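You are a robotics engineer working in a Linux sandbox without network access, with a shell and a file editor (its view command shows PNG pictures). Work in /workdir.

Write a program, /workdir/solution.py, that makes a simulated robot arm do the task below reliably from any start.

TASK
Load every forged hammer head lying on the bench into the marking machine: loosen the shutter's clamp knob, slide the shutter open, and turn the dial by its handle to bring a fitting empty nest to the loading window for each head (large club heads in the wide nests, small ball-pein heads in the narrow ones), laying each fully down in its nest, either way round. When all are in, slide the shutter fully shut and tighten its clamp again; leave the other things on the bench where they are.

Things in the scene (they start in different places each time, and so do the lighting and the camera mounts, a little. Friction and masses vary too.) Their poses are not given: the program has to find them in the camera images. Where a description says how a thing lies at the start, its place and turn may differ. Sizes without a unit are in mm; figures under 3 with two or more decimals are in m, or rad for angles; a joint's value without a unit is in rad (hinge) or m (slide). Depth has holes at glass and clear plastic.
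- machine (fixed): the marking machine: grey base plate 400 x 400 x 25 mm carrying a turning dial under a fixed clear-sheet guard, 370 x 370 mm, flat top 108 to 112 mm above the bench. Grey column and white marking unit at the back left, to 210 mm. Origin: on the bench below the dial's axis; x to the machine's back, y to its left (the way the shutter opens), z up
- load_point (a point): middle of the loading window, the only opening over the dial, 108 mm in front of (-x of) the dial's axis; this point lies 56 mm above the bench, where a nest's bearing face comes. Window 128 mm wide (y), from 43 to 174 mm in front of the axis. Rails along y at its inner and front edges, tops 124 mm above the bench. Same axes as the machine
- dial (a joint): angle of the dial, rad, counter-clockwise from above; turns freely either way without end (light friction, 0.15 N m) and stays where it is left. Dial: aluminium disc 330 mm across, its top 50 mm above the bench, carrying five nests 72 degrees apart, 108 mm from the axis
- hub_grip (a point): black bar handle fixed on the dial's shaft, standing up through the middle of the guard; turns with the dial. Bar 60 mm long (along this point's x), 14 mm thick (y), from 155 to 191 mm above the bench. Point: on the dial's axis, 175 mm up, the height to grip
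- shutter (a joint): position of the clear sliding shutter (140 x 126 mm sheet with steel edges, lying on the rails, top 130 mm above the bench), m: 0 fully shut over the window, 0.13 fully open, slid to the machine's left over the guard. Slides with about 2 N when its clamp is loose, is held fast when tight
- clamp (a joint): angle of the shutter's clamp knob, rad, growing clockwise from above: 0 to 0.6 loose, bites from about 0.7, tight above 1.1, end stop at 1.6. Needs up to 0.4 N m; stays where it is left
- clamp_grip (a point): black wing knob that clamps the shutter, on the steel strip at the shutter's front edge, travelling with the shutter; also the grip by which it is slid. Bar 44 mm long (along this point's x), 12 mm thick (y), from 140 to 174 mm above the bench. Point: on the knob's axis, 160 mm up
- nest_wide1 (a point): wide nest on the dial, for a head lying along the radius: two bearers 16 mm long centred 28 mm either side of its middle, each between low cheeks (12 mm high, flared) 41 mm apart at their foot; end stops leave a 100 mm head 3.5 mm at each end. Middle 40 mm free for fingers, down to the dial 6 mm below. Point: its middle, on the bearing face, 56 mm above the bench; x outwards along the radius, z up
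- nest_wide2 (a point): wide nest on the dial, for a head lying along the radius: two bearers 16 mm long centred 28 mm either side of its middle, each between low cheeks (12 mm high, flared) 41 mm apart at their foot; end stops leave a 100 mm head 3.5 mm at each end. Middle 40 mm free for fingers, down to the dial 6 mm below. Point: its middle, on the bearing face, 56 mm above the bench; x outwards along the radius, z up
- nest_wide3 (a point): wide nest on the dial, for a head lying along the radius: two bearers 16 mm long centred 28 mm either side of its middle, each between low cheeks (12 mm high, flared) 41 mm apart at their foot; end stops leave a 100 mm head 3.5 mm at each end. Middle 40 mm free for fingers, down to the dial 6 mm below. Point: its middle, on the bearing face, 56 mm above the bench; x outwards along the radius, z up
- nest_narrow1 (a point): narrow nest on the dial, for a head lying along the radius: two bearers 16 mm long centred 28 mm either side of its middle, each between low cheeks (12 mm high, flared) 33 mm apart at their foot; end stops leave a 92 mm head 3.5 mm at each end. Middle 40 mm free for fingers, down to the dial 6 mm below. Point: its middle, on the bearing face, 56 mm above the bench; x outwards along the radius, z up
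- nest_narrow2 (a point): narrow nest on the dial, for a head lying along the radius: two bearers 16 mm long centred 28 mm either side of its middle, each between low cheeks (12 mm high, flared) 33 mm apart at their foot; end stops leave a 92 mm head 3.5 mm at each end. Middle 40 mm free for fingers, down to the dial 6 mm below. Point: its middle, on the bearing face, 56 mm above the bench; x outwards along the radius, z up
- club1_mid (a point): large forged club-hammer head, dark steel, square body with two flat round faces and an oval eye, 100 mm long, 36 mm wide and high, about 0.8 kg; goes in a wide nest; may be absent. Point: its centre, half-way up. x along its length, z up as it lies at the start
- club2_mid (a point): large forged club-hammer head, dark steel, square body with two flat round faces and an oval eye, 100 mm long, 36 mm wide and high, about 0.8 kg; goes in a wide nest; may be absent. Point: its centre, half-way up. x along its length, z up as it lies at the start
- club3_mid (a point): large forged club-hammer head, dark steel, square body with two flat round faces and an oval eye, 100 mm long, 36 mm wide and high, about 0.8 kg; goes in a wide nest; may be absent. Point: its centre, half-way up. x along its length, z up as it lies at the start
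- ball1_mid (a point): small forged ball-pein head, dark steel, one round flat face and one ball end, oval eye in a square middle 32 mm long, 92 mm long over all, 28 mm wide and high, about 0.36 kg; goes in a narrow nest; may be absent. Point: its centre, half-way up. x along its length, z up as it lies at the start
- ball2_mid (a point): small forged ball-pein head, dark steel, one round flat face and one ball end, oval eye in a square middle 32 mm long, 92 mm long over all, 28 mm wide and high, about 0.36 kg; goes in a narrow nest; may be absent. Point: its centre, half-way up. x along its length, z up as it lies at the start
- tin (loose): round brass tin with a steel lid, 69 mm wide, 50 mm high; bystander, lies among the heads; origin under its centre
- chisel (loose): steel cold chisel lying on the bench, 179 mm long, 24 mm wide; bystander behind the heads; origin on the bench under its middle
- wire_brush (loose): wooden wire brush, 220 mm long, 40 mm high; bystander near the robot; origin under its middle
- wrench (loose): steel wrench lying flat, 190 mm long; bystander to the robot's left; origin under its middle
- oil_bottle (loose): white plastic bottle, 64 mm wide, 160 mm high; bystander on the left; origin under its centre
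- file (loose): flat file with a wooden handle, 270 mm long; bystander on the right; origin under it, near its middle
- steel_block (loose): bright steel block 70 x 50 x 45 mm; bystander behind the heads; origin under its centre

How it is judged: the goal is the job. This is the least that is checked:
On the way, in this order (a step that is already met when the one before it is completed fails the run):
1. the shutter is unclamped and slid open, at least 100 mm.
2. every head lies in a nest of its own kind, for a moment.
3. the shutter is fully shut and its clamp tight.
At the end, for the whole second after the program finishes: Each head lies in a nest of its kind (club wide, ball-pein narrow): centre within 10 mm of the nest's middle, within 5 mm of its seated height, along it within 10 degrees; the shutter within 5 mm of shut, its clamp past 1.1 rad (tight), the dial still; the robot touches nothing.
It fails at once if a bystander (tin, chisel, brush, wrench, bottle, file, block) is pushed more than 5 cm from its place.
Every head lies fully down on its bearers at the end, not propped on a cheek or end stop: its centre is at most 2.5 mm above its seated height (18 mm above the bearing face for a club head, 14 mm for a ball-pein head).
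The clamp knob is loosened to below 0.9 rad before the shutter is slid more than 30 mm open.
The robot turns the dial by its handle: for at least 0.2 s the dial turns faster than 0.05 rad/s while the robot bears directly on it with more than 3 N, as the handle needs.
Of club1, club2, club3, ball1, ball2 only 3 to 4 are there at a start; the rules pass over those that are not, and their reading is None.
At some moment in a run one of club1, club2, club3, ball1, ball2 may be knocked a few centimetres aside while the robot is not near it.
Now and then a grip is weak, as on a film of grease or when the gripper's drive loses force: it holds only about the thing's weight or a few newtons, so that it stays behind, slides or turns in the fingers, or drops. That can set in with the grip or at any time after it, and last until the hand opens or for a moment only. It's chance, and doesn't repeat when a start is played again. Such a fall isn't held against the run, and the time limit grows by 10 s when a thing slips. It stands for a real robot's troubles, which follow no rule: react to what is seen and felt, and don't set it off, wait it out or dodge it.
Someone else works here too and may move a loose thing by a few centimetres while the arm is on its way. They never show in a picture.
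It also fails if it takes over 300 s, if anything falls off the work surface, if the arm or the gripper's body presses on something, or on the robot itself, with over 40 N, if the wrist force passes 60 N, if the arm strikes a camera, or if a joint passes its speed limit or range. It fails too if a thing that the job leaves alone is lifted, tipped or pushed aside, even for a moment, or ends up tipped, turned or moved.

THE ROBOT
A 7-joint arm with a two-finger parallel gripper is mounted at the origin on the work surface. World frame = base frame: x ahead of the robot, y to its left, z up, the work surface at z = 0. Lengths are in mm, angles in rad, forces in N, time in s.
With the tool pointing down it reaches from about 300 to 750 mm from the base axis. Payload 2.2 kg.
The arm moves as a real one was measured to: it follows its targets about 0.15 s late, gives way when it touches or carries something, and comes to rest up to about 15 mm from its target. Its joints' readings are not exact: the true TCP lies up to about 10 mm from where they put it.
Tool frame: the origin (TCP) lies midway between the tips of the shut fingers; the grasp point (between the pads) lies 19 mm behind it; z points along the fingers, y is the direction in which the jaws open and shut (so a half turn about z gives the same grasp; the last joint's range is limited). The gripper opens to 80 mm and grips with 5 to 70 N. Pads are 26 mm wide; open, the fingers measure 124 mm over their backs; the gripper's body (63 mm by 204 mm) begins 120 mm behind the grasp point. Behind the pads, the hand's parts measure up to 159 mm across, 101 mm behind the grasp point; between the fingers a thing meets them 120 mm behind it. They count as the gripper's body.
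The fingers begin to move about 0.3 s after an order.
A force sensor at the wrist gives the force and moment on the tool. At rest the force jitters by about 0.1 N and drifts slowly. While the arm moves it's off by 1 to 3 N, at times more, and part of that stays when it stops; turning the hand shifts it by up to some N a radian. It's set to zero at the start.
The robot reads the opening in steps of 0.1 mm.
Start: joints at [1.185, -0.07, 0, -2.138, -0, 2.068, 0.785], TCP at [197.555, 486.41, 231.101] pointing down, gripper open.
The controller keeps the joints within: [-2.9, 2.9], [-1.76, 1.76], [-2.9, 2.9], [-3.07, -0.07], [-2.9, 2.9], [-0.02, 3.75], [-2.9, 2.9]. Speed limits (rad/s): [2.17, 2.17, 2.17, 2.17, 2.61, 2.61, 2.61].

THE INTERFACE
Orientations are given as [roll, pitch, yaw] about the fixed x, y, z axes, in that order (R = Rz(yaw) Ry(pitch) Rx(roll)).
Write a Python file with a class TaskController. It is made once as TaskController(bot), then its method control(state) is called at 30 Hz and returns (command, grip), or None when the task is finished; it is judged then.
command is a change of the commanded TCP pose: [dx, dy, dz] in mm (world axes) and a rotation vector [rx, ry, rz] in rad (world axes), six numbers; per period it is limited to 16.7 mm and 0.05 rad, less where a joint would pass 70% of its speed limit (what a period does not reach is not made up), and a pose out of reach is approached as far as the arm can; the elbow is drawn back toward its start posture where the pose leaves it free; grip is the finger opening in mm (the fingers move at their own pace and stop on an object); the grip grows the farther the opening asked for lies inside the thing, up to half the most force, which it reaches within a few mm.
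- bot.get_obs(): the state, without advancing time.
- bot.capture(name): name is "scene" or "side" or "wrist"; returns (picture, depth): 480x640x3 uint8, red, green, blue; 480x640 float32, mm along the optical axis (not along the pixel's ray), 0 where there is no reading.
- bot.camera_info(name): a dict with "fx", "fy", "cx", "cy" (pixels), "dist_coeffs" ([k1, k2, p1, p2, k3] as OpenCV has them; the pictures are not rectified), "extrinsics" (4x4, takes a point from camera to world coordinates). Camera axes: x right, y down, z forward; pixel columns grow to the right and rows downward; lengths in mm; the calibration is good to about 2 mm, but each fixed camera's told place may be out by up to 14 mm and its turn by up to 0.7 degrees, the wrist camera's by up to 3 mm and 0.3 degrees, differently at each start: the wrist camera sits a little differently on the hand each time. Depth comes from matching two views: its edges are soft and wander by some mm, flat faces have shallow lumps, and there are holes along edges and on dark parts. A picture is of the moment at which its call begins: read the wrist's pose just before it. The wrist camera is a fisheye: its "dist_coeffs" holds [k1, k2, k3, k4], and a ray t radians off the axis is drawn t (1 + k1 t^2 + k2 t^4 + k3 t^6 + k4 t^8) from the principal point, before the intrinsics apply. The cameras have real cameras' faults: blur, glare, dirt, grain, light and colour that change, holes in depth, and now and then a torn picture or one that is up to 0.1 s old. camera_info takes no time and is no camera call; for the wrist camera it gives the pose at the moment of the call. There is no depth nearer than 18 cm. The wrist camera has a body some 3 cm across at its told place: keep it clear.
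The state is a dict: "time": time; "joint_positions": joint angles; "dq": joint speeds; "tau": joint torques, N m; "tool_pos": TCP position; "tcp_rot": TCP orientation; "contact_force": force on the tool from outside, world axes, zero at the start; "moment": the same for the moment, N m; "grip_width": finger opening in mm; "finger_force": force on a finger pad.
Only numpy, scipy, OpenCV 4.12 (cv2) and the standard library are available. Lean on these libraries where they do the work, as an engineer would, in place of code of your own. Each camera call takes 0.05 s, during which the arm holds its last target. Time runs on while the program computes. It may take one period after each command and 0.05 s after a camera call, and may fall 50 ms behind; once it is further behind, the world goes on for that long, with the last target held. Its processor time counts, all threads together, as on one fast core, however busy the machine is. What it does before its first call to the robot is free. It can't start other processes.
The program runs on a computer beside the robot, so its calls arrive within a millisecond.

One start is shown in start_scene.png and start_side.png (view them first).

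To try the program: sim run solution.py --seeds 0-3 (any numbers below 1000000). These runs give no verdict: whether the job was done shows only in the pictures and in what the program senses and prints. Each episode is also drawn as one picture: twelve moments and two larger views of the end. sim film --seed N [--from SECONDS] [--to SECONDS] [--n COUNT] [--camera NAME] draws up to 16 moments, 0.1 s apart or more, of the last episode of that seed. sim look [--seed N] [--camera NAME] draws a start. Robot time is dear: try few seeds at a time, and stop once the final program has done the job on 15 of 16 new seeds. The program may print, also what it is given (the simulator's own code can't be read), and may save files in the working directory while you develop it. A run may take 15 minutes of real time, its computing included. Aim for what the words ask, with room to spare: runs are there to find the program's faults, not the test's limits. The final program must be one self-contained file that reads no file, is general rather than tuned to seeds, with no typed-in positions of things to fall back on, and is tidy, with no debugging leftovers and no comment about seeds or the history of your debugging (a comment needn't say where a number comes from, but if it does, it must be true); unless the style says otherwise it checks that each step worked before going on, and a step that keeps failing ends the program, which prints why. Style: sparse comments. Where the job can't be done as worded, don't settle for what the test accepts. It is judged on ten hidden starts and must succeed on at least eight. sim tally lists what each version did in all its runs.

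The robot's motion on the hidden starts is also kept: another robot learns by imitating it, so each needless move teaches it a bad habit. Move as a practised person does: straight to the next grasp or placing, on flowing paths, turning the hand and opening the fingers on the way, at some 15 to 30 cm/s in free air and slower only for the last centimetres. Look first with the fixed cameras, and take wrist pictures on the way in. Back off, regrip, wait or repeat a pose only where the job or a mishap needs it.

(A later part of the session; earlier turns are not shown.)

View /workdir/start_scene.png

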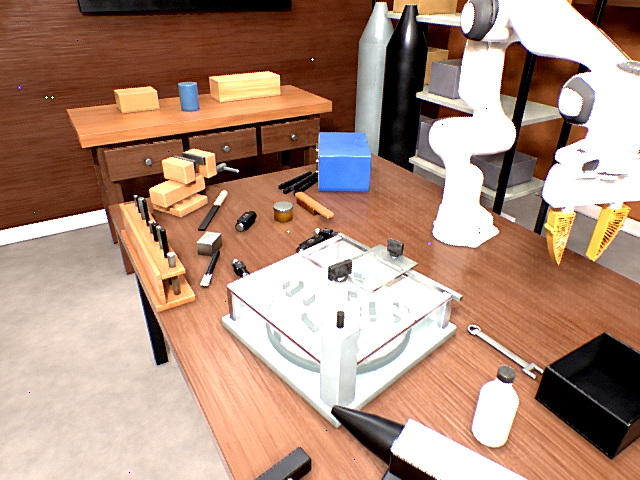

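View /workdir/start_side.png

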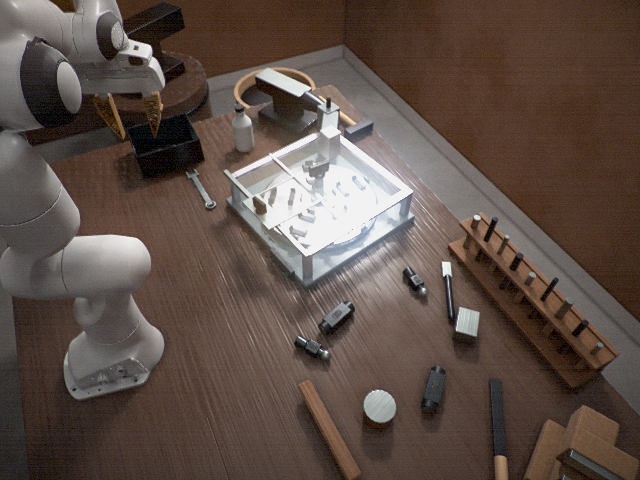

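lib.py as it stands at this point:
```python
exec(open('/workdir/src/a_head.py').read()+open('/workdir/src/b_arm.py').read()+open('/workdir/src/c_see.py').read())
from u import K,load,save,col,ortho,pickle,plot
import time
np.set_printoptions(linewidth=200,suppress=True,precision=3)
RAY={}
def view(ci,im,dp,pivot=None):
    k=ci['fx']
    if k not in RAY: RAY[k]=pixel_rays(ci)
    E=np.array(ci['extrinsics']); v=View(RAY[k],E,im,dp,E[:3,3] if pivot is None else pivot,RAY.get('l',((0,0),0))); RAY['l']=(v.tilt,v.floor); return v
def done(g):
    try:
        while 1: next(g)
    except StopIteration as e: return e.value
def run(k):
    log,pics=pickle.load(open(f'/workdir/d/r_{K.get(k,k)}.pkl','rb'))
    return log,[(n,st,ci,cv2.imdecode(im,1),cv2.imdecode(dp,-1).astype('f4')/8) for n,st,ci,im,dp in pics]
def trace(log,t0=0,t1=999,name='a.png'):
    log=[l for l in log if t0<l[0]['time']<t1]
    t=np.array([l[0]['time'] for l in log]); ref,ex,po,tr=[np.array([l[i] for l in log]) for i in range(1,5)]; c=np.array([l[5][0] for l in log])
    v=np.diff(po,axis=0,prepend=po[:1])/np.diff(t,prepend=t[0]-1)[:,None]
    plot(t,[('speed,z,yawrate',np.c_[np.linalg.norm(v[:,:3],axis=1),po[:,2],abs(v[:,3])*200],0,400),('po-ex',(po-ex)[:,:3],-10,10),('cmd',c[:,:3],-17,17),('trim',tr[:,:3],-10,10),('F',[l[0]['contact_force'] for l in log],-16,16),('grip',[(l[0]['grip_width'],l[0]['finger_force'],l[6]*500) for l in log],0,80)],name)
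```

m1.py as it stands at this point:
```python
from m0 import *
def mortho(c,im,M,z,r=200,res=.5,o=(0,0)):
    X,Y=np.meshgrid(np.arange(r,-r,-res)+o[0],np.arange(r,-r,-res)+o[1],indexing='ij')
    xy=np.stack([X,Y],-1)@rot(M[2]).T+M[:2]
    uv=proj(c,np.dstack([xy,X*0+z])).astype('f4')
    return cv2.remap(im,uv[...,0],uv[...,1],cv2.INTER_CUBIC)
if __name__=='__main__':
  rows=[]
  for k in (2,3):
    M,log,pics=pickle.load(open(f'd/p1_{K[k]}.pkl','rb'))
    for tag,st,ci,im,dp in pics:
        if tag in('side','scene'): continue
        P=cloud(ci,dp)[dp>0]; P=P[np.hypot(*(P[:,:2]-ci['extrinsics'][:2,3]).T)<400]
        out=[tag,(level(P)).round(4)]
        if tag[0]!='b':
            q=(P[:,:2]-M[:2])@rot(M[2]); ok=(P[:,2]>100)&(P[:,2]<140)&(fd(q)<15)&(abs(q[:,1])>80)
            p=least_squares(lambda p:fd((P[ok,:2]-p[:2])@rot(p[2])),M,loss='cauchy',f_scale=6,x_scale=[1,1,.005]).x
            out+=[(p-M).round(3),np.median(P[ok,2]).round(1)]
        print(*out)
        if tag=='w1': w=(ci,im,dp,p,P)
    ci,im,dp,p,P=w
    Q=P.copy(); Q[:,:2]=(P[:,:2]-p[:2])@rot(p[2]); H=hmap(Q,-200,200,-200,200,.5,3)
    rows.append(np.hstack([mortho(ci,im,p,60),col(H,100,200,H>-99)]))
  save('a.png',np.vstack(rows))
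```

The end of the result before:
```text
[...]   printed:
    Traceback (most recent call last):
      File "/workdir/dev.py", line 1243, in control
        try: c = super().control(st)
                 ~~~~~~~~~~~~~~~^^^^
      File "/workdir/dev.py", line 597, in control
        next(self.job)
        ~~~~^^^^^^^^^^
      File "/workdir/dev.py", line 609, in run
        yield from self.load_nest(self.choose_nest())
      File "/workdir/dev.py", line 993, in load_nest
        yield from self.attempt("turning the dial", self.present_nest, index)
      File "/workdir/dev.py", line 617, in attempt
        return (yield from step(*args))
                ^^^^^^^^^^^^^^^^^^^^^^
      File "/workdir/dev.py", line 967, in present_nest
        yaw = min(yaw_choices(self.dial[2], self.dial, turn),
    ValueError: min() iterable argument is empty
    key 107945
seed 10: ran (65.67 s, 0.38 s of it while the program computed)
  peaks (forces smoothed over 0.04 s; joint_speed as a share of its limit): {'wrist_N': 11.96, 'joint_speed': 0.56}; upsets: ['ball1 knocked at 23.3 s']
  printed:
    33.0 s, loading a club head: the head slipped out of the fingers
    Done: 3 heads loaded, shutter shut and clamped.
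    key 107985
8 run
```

```bash
cd /workdir; python3 acc.py 3 4 5 6 7 8 10; sed -n 1,30p d/r_109208.txt; echo; awk '$1>60 && $1<88' d/r_108694.txt; echo;  awk '$1>29 && $1<45' d/r_107985.txt; echo; awk '$1>50 && $1<60' d/r_109537.txt;  cat d/r_*.txt | grep plan_grasp | awk '{$1=$2=$3="";print}' | sort | uniq -c
```

```text
  2.21 #3 z217 knob True [-191.56    0.4 ] 1.23 [625.974, 136.872, 0.156]
  2.73 #4 z211 knob True [-191.61   -2.71] 1.24 [626.826, 136.38, 0.153]
  4.41 #4 z142 closed True 10.206 35.0 [ 0.21  0.04 -1.17  0.  ] [ 1.17  0.97 -0.6 ] 0.1
  6.89 #5 z142 survey [('c', [540.1, -337.3, 1.6], 0.88), ('c', [657.1, -287.6, 0.2], 0.86), ('c', [415.9, -134.9, 1.6], 0.84)]
  6.89 #5 z142 release 10.206 [ 0.73 -3.91 -0.86  0.  ] [-0.21 -0.91 -0.61]
  7.89 #6 z199 knob True [-191.69  128.71] 0.41 [626.826, 136.38, 0.153]
  7.89 #6 z199 fit_dial ([627.672, 137.039, 1.953], 26)
 12.78 #6 z158 closed False 18.522000000000002 37.8 [ 0.21  0.1  -0.47  0.  ] [0.29 0.23 0.3 ] 0.1
 12.78 #6 z158 !! turning the dial the fingers did not close on the handle
 12.78 #6 z158 release 18.522000000000002 [ 0.21  0.1  -0.47  0.  ] [0.29 0.23 0.3 ]
 15.28 #6 z160 closed True 12.347999999999999 36.5 [ 0.29 -0.1   1.66 -0.  ] [-0.95 -0.63  3.77] 0.1
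 16.06 #7 z160 survey [('c', [544.1, -337.4, 1.6], 0.9), ('c', [415.9, -134.9, 1.6], 0.84), ('c', [661.1, -287.6, -0.0], 0.82)]
 16.69 #7 z160 release 12.347999999999999 [ 1.88 -0.47  1.83  0.03] [ 0.52 -0.35  0.45]
 19.18 #9 z186 head ('club', [415.76, -146.24, 1.65], 0.0, 0.98) floor 0.9
 19.18 #9 z186 plan_grasp [ 6. 58.]
 19.59 #10 z150 head ('club', [415.4, -146.74, 1.63], 0.0, 0.98) floor 0.8
 19.59 #10 z150 plan_grasp [ 6. 58.]
 19.84 #11 z118 head ('club', [415.47, -146.84, 1.62], 0.0, 0.99) floor 0.8
 19.84 #11 z118 plan_grasp [ 6. 58.]
 20.09 #12 z81 head ('club', [415.82, -146.74, 1.63], 0.0, 1.0) floor 0.8
 20.09 #12 z81 plan_grasp [ 6. 58.]
 21.64 #12 z5 closed True 34.397999999999996 35.0 [ 0.16  0.11 -1.07  0.  ] [ 1.11  0.18 -2.46] 0.1
 21.64 #12 z5 place 2 [-0.1  4.9]
 23.54 #13 z167 fit_dial ([627.968, 134.485, 0.797], 37)
 23.79 #14 z166 fit_dial ([627.881, 135.821, 0.806], 37)
 24.48 #15 z128 fit_dial ([627.731, 136.171, 0.804], 1)
 24.66 #16 z103 fit_dial ([626.921, 136.438, 0.805], 1)
 26.27 #16 z61 release 34.397999999999996 [ 0.28  0.28  1.7  -0.01] [-2.57  0.06 -1.34]
 27.34 #17 z152 seating [0.02 0.87]
 27.34 #17 z152 fit_dial ([627.604, 136.341, 0.801], 37)

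 62.46 #42 z156 head ('club', [384.02, -424.46, 0.43], 0.0, 0.99) floor 2.2
 62.46 #42 z156 plan_grasp [ 6. 58.]
 62.77 #43 z146 head ('club', [383.86, -424.85, 0.45], 0.0, 0.99) floor 2.3
 62.77 #43 z146 plan_grasp [ 6. 58.]
 63.02 #44 z118 head ('club', [383.82, -424.53, 0.44], 0.0, 0.99) floor 2.4
 63.02 #44 z118 plan_grasp [ 6. 58.]
 63.27 #45 z79 head ('club', [384.44, -424.08, 0.44], 0.0, 1.0) floor 2.5
 63.27 #45 z79 plan_grasp [ 6. 58.]
 64.79 #45 z5 closed True 34.272 35.0 [-0.6  -0.4  -1.06  0.  ] [ 0.37 -0.25  0.87] 0.8
 64.79 #45 z5 place 2 [0.7 4.9]
 67.92 #46 z165 fit_dial ([591.271, 207.924, 0.818], 37)
 68.21 #47 z166 fit_dial ([591.163, 207.979, 0.809], 37)
 68.92 #48 z128 fit_dial ([590.312, 207.614, 0.824], 1)
 69.11 #49 z103 fit_dial ([589.992, 209.933, 0.824], 1)
 70.06 #49 z61 release 34.272 [0.07 0.05 1.32 0.  ] [-1.95 -1.01 -1.87]
 71.12 #50 z153 seating [0.04 0.95]
 71.12 #50 z153 fit_dial ([590.17, 208.47, 0.809], 37)
 73.41 #50 z159 closed True 12.222 35.3 [ 0.33  1.03  0.78 -0.  ] [-1.07  0.38  3.53] 0.8
 74.29 #51 z159 survey [('b', [544.1, -553.2, 0.7], 0.76)]
 74.92 #51 z159 release 12.222 [-0.54  1.34  0.82 -0.02] [-2.66 -1.38  2.13]
 79.78 #53 z151 head None floor 4.0
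 80.02 #54 z147 head None floor 3.9
 80.26 #55 z144 head None floor 3.9
 80.49 #56 z143 head None floor 3.9
 80.49 #56 z143 !! loading a ball-pein head the head is not where it was seen
 80.49 #56 z143 release 50.022 [-0.54 -0.5  -0.08  0.  ] [ 0.21 -0.05  0.37]
 80.75 #57 z143 head None floor 3.9
 82.00 #58 z212 head None floor 3.8
 82.25 #59 z212 head None floor 3.6
 82.53 #60 z212 survey []
 87.43 #61 z213 knob True [-190.5   128.28] 0.39 [588.914, 207.271, 0.187]

 30.02 #20 z158 head ('club', [392.69, -410.02, 1.31], 0.0, 0.99) floor 2.1
 30.02 #20 z158 plan_grasp [ 6. 58.]
 30.40 #21 z146 head ('club', [391.94, -410.15, 1.29], 0.0, 0.99) floor 2.2
 30.40 #21 z146 plan_grasp [ 6. 58.]
 30.65 #22 z117 head ('club', [391.95, -410.32, 1.29], 0.0, 0.99) floor 2.2
 30.65 #22 z117 plan_grasp [ 6. 58.]
 30.90 #23 z80 head ('club', [391.7, -411.34, 1.29], 0.0, 0.99) floor -6.9
 30.90 #23 z80 plan_grasp [ 6. 58.]
 32.45 #23 z5 closed True 34.397999999999996 35.0 [ 0.84 -0.16 -0.98  0.  ] [ 1.32 -0.58 -0.43] -2.1
 32.45 #23 z5 place 2 [-0.1  5. ]
 32.95 #23 z40 !! loading a club head the head slipped out of the fingers
 32.95 #23 z40 release 27.720000000000002 [  0.78  -1.33 -46.64   0.  ] [-0.06 -1.   -3.66]
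 34.40 #24 z119 head ('club', [392.03, -410.16, 1.29], 0.0, 1.0) floor 2.4
 34.40 #25 z119 head ('club', [391.88, -409.88, 1.28], 0.0, 0.99) floor 2.4
 34.40 #25 z119 plan_grasp [ 6. 58.]
 34.65 #26 z117 head ('club', [391.71, -409.92, 1.28], 0.0, 0.99) floor 2.3
 34.65 #26 z117 plan_grasp [ 6. 58.]
 34.90 #27 z85 head ('club', [392.06, -410.25, 1.28], 0.0, 1.0) floor 2.3
 34.90 #27 z85 plan_grasp [ 6. 58.]
 36.45 #27 z5 closed True 34.272 35.0 [ 0.56  0.13 -1.27 -0.  ] [ 0.8  -0.94 -1.57] -2.1
 36.45 #27 z5 place 2 [-0.3  4.7]
 39.32 #28 z166 fit_dial ([614.954, 155.106, 0.801], 37)
 39.60 #29 z166 fit_dial ([614.439, 155.677, 0.799], 37)
 40.28 #30 z128 fit_dial ([614.384, 157.168, 0.799], 1)
 40.47 #31 z103 fit_dial ([614.116, 156.724, 0.799], 1)
 41.42 #31 z61 release 34.272 [ 0.04 -0.13  1.47 -0.  ] [-2.77 -0.76 -2.46]
 42.48 #32 z153 seating [0.02 0.83]
 42.48 #32 z153 fit_dial ([614.118, 156.812, 0.801], 37)
 44.77 #32 z158 closed True 12.222 35.4 [ 2.17 -1.24  0.3  -0.  ] [ 0.46 -0.74  2.31] -2.1

 50.02 #32 z146 head ('ball-pein', [617.98, -362.63, 5.16], 0.0, 1.0) floor 6.5
 50.02 #32 z146 plan_grasp [ 6. 50.]
 50.27 #33 z117 head ('ball-pein', [618.33, -362.69, 5.16], 0.0, 0.99) floor 6.4
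 50.27 #33 z117 plan_grasp [ 6. 50.]
 50.52 #34 z79 head ('ball-pein', [618.8, -362.54, 5.16], 0.0, 1.0) floor 6.5
 50.52 #34 z79 plan_grasp [ 6. 50.]
 52.04 #34 z5 closed True 25.83 35.0 [-0.91 -1.21 -1.42  0.  ] [0.13 0.54 1.67] 0.1
 52.04 #34 z5 place 3 [-0.7  4.6]
 52.54 #34 z29 WEAK 22.9 25.956 [-132.93 -507.63] ball-pein
 54.67 #35 z168 fit_dial ([606.417, 159.298, -0.345], 37)
 54.92 #36 z168 fit_dial ([605.989, 159.099, -0.358], 37)
 55.64 #37 z130 fit_dial ([605.965, 159.395, -0.358], 1)
 55.86 #38 z101 fit_dial ([605.584, 160.013, -0.356], 1)
 56.74 #38 z65 release 25.2 [-0.47  0.47  0.    0.  ] [-3.67 -0.85  5.88]
 57.76 #39 z126 survey []
 57.79 #40 z151 seating [-0.67  0.5 ]
 57.79 #40 z151 fit_dial ([605.733, 160.093, -0.354], 37)
 58.58 #41 z214 knob True [-191.92  127.59] 0.37 [604.967, 159.914, 0.283]
      1    plan_grasp [ 5. 43.7]
      1    plan_grasp [ 5. 46.1]
      1    plan_grasp [ 5. 47.3]
      1    plan_grasp [ 5. 47.6]
      1    plan_grasp [ 5. 48.9]
     15    plan_grasp [ 5. 50.]
      1    plan_grasp [ 5. 53.5]
     22    plan_grasp [ 5. 58.]
     36    plan_grasp [ 6. 50.]
     67    plan_grasp [ 6. 58.]
      1    plan_grasp [ 9. 50.]
      1    plan_grasp [ 9. 58.]
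      1    plan_grasp [13. 58.]
Traceback (most recent call last):
  File "/workdir/acc.py", line 17, in <module>
    o,pics=acc(k); print(k,o); A=[]
           ~~~^^^
  File "/workdir/acc.py", line 9, in acc
    d=fit_dial(v,[dial],[0,1,2,3,4],(3,3,.02)); nest=nest_pose(d if d is not None else dial,idx)
TypeError: fit_dial() missing 1 required positional argument: 'give'
```

```bash
cd /workdir; sed -i 's/fit_dial(v,\[dial\],\[0,1,2,3,4\]/fit_dial(v,dial,[0],[idx]/' acc.py; python3 acc.py 3 4 5 6 7 8 10; cat > an.py <<'E'
from lib import *
from m1 import mortho
log,pics=run(4); trace(log,7,28)
for n in (1,2,3,4,6):
    _,st,ci,im,dp=pics[n]; v=view(ci,im,dp,st['tool_pos'] if n>2 else None); print(n,find_bar(v,[626,136],191,60))
save('b.png',np.hstack([mortho(pics[n][2],pics[n][3],np.array([626,136,.153]),60,190,.6) for n in (4,6,8)]))
for k in range(11):
    log,_=run(k); A=np.array([(l[0]['joint_positions'][6]+l[3][3]-np.arctan2(l[3][1],l[3][0]),l[0]['joint_positions'][6]) for l in log if 150<l[3][2]<170 and l[0]['finger_force']>20 and l[0]['grip_width']<15]); print(k,A.min(0),A.max(0))
E
python3 an.py
```

View /workdir/pics/a.png

View /workdir/pics/b.png

```text
3 [('c', [0.3, 0.4], -0.002), ('b', [-0.0, 0.3], -0.027), ('b', [-1.8, 0.5], -0.017)]
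4 [('c', [-0.7, -0.8], -0.001), ('c', [0.2, 0.3], 0.015), ('c', [-1.1, -0.5], 0.017)]
5 [('c', [0.9, -1.7], 0.036), ('c', [0.5, -0.5], 0.004), ('b', [-0.2, -1.0], 0.02), ('c', [-0.0, -1.7], 0.031)]
6 [('c', [2.2, 0.8], -0.003), ('b', [0.4, 0.1], -0.023), ('c', [1.3, 0.7], 0.003)]
7 [('c', [1.6, 0.2], 0.001), ('c', [1.6, 0.0], -0.002), ('b', [-1.5, -0.6], 0.013), ('c', [0.7, -0.9], 0.01)]
8 [('b', [-0.1, -0.5], -0.01), ('c', [1.2, -0.1], 0.014), ('c', [-0.4, -0.6], 0.016), ('b', [-0.8, -0.4], -0.021)]
10 [('b', [-0.3, -0.6], 0.008), ('c', [0.0, -0.6], 0.003), ('b', [-0.5, -0.4], 0.006)]
1 (array([616.169, 129.241,   1.997]), np.False_)
2 (array([624.675, 142.72 ,   1.982]), np.True_)
3 None
4 (array([627.023, 135.442,   1.953]), np.True_)
6 None
0 [ 0.736 -0.99 ] [0.817 1.542]
1 [ 0.776 -1.053] [0.877 1.96 ]
2 [ 0.808 -2.092] [0.889 1.049]
3 [ 0.706 -1.111] [0.816 2.018]
4 [ 0.737 -2.239] [0.907 0.873]
5 [ 0.773 -1.537] [0.878 1.593]
6 [ 0.743 -1.071] [0.82  2.012]
7 [ 0.742 -1.096] [0.818 2.083]
8 [ 0.774 -1.688] [0.882 2.035]
9 [0.778 0.168] [0.798 0.921]
10 [ 0.773 -0.988] [0.88  1.489]
```

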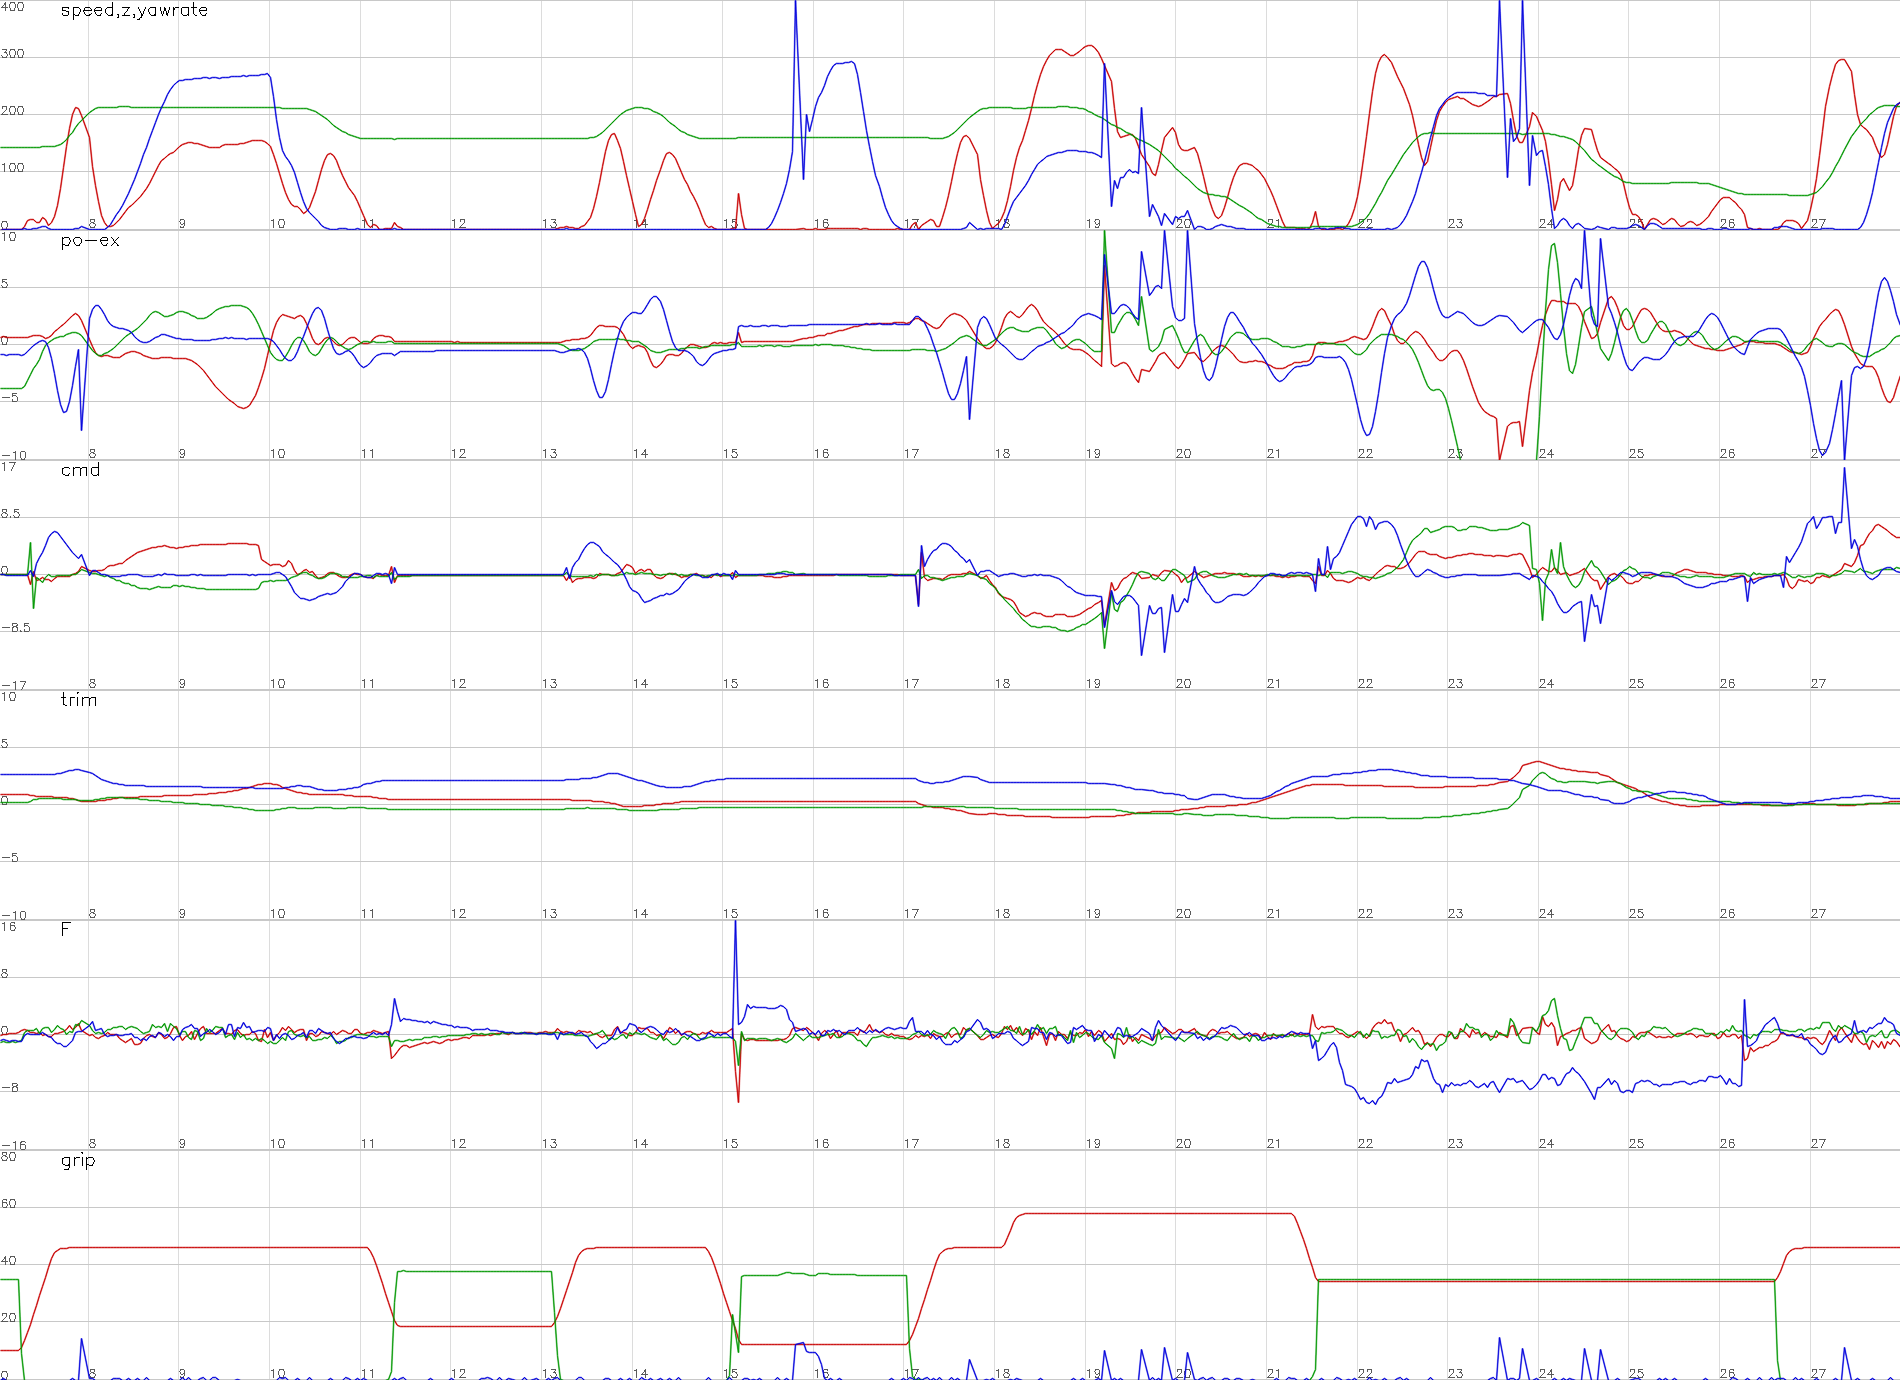

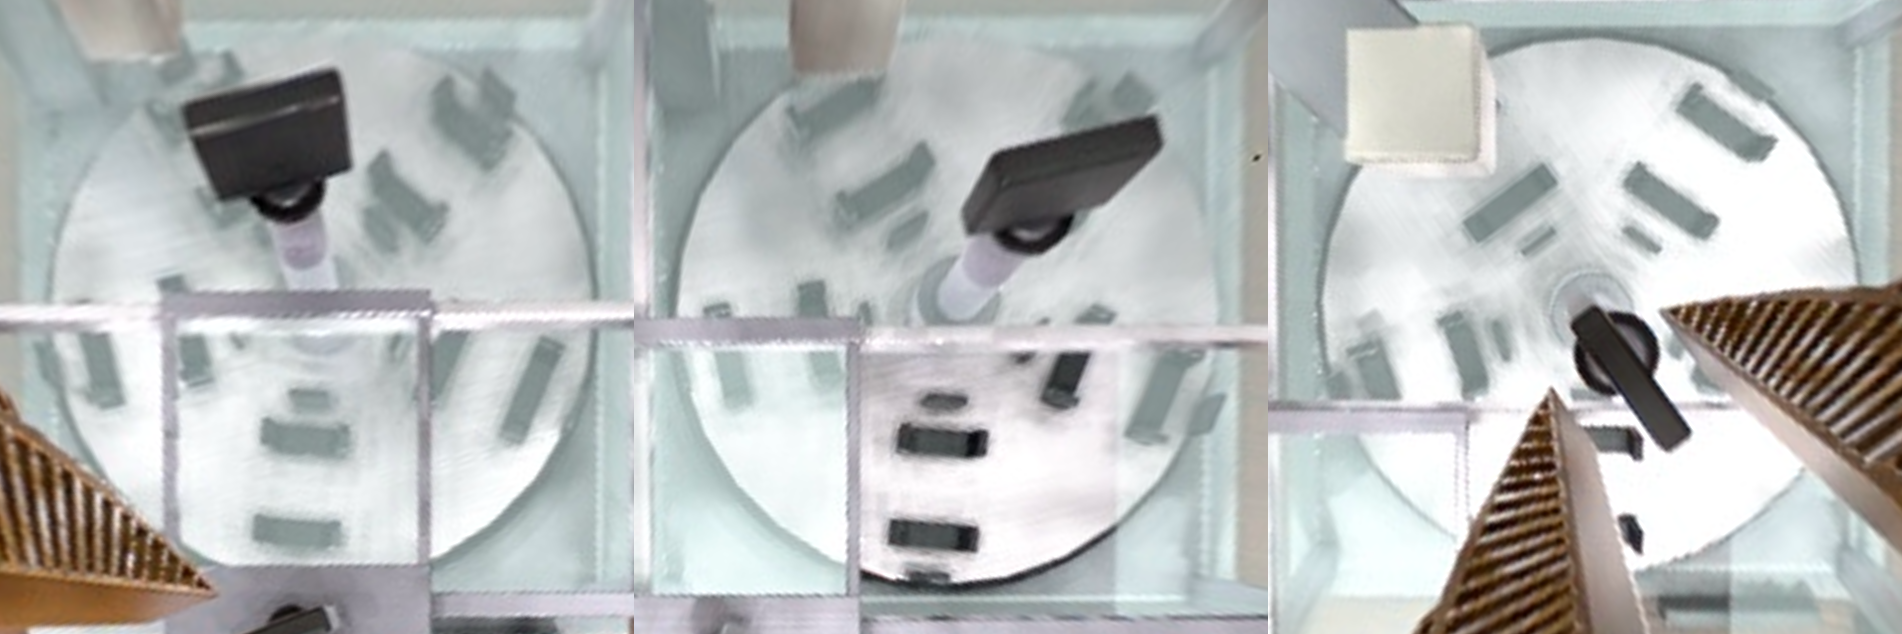

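```bash
cd /workdir; cat > an.py <<'E'
from lib import *
kn=head_kernels(4); R=[]
S=[(i,load(i)['side'][j]) for i in range(30) for j in (0,1)]+[(k,p[2:]) for k in range(11) for p in run(k)[1] if p[0]=='side']
for i,pic in S:
    v=view(*pic); m=find_machine(view(*load(i)['side'][0]))
    for h in done(search_heads(v,(100,-720),(800,100),kn,4)):
        l=to_local(m,h.pose[:2])
        if max(abs(l+[6,0])-[6,0])<210 or h.kind is CLUB: continue
        p=v.points; ok=np.hypot(*(p[:,:2]-h.pose[:2]).T)<170; q=to_local(h.pose,p[ok,:2]); z=p[ok,2]; c=v.colours[ok].astype(float).mean(1); x,y=abs(q.T)
        top=(x<40)&(y<14); b=(z<3)&(x<70)&(y<70)
        f=fit_head(v,h)
        R.append((round(h.pose[1]),i,round(np.linalg.norm(h.pose[:2])),round(h.score,2),round(float(np.percentile(z[top],80)),1),round(np.median(c[top&(z>15)])/np.median(c[b]),2),round(np.percentile(c[top&(z>15)],20)/np.median(c[b]),2),f and round(f.score,2)))
R.sort(key=lambda r:-r[6])
for r in R[:24]: print(r)
print(len(R)); A=np.array([r[:7] for r in R[24:]],float); print(A.min(0),A.max(0))
E
python3 an.py | sed 's/np.float64//g'
```

```text
(-554, 5, 775, 0.64, 26.6, (2.53), (2.24), 0.64)
(-554, 5, 775, 0.67, 26.5, (2.48), (2.22), 0.66)
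(-582, 8, 820, 0.62, 27.2, (2.17), (2.04), 0.66)
(-554, 5, 775, 0.7, 27.2, (2.38), (2.0), 0.65)
(-554, 5, 775, 0.75, 27.1, (2.01), (1.9), 0.61)
(-578, 8, 820, 0.76, 26.4, (1.99), (1.87), 0.63)
(-578, 25, 817, 0.76, 26.8, (2.07), (1.57), 0.67)
(-574, 25, 815, 0.7, 27.8, (2.12), (1.42), 0.69)
(-570, 28, 820, 0.71, 26.9, (1.25), (1.0), 0.67)
(-158, 29, 549, 0.8, 28.0, (1.2), (0.98), 0.74)
(-342, 10, 699, 0.91, 26.3, (1.08), (0.94), 0.71)
(-186, 0, 476, 0.86, 28.3, (1.07), (0.93), 0.7)
(-194, 0, 717, 0.86, 30.0, (1.05), (0.93), 0.67)
(-342, 10, 699, 0.9, 27.3, (1.1), (0.92), 0.76)
(-342, 10, 699, 0.92, 27.2, (1.07), (0.9), 0.77)
(-342, 10, 699, 0.9, 27.5, (1.09), (0.9), 0.76)
(-342, 10, 699, 0.88, 27.8, (1.1), (0.88), 0.74)
(-158, 29, 549, 0.84, 26.7, (1.08), (0.87), 0.72)
(-406, 22, 664, 0.89, 29.6, (1.17), (0.86), 0.68)
(-198, 5, 638, 0.79, 30.1, (1.05), (0.86), 0.72)
(-342, 10, 699, 0.91, 27.4, (1.06), (0.85), 0.81)
(-198, 5, 638, 0.84, 29.4, (1.1), (0.85), 0.69)
(-342, 10, 699, 0.88, 27.2, (1.05), (0.85), 0.78)
(-250, 21, 685, 0.86, 28.2, (1.11), (0.84), 0.76)
139
[-474.      0.    424.      0.79   26.1     0.73    0.34] [-98.    29.   717.     0.95  30.5    1.18   0.84]
```

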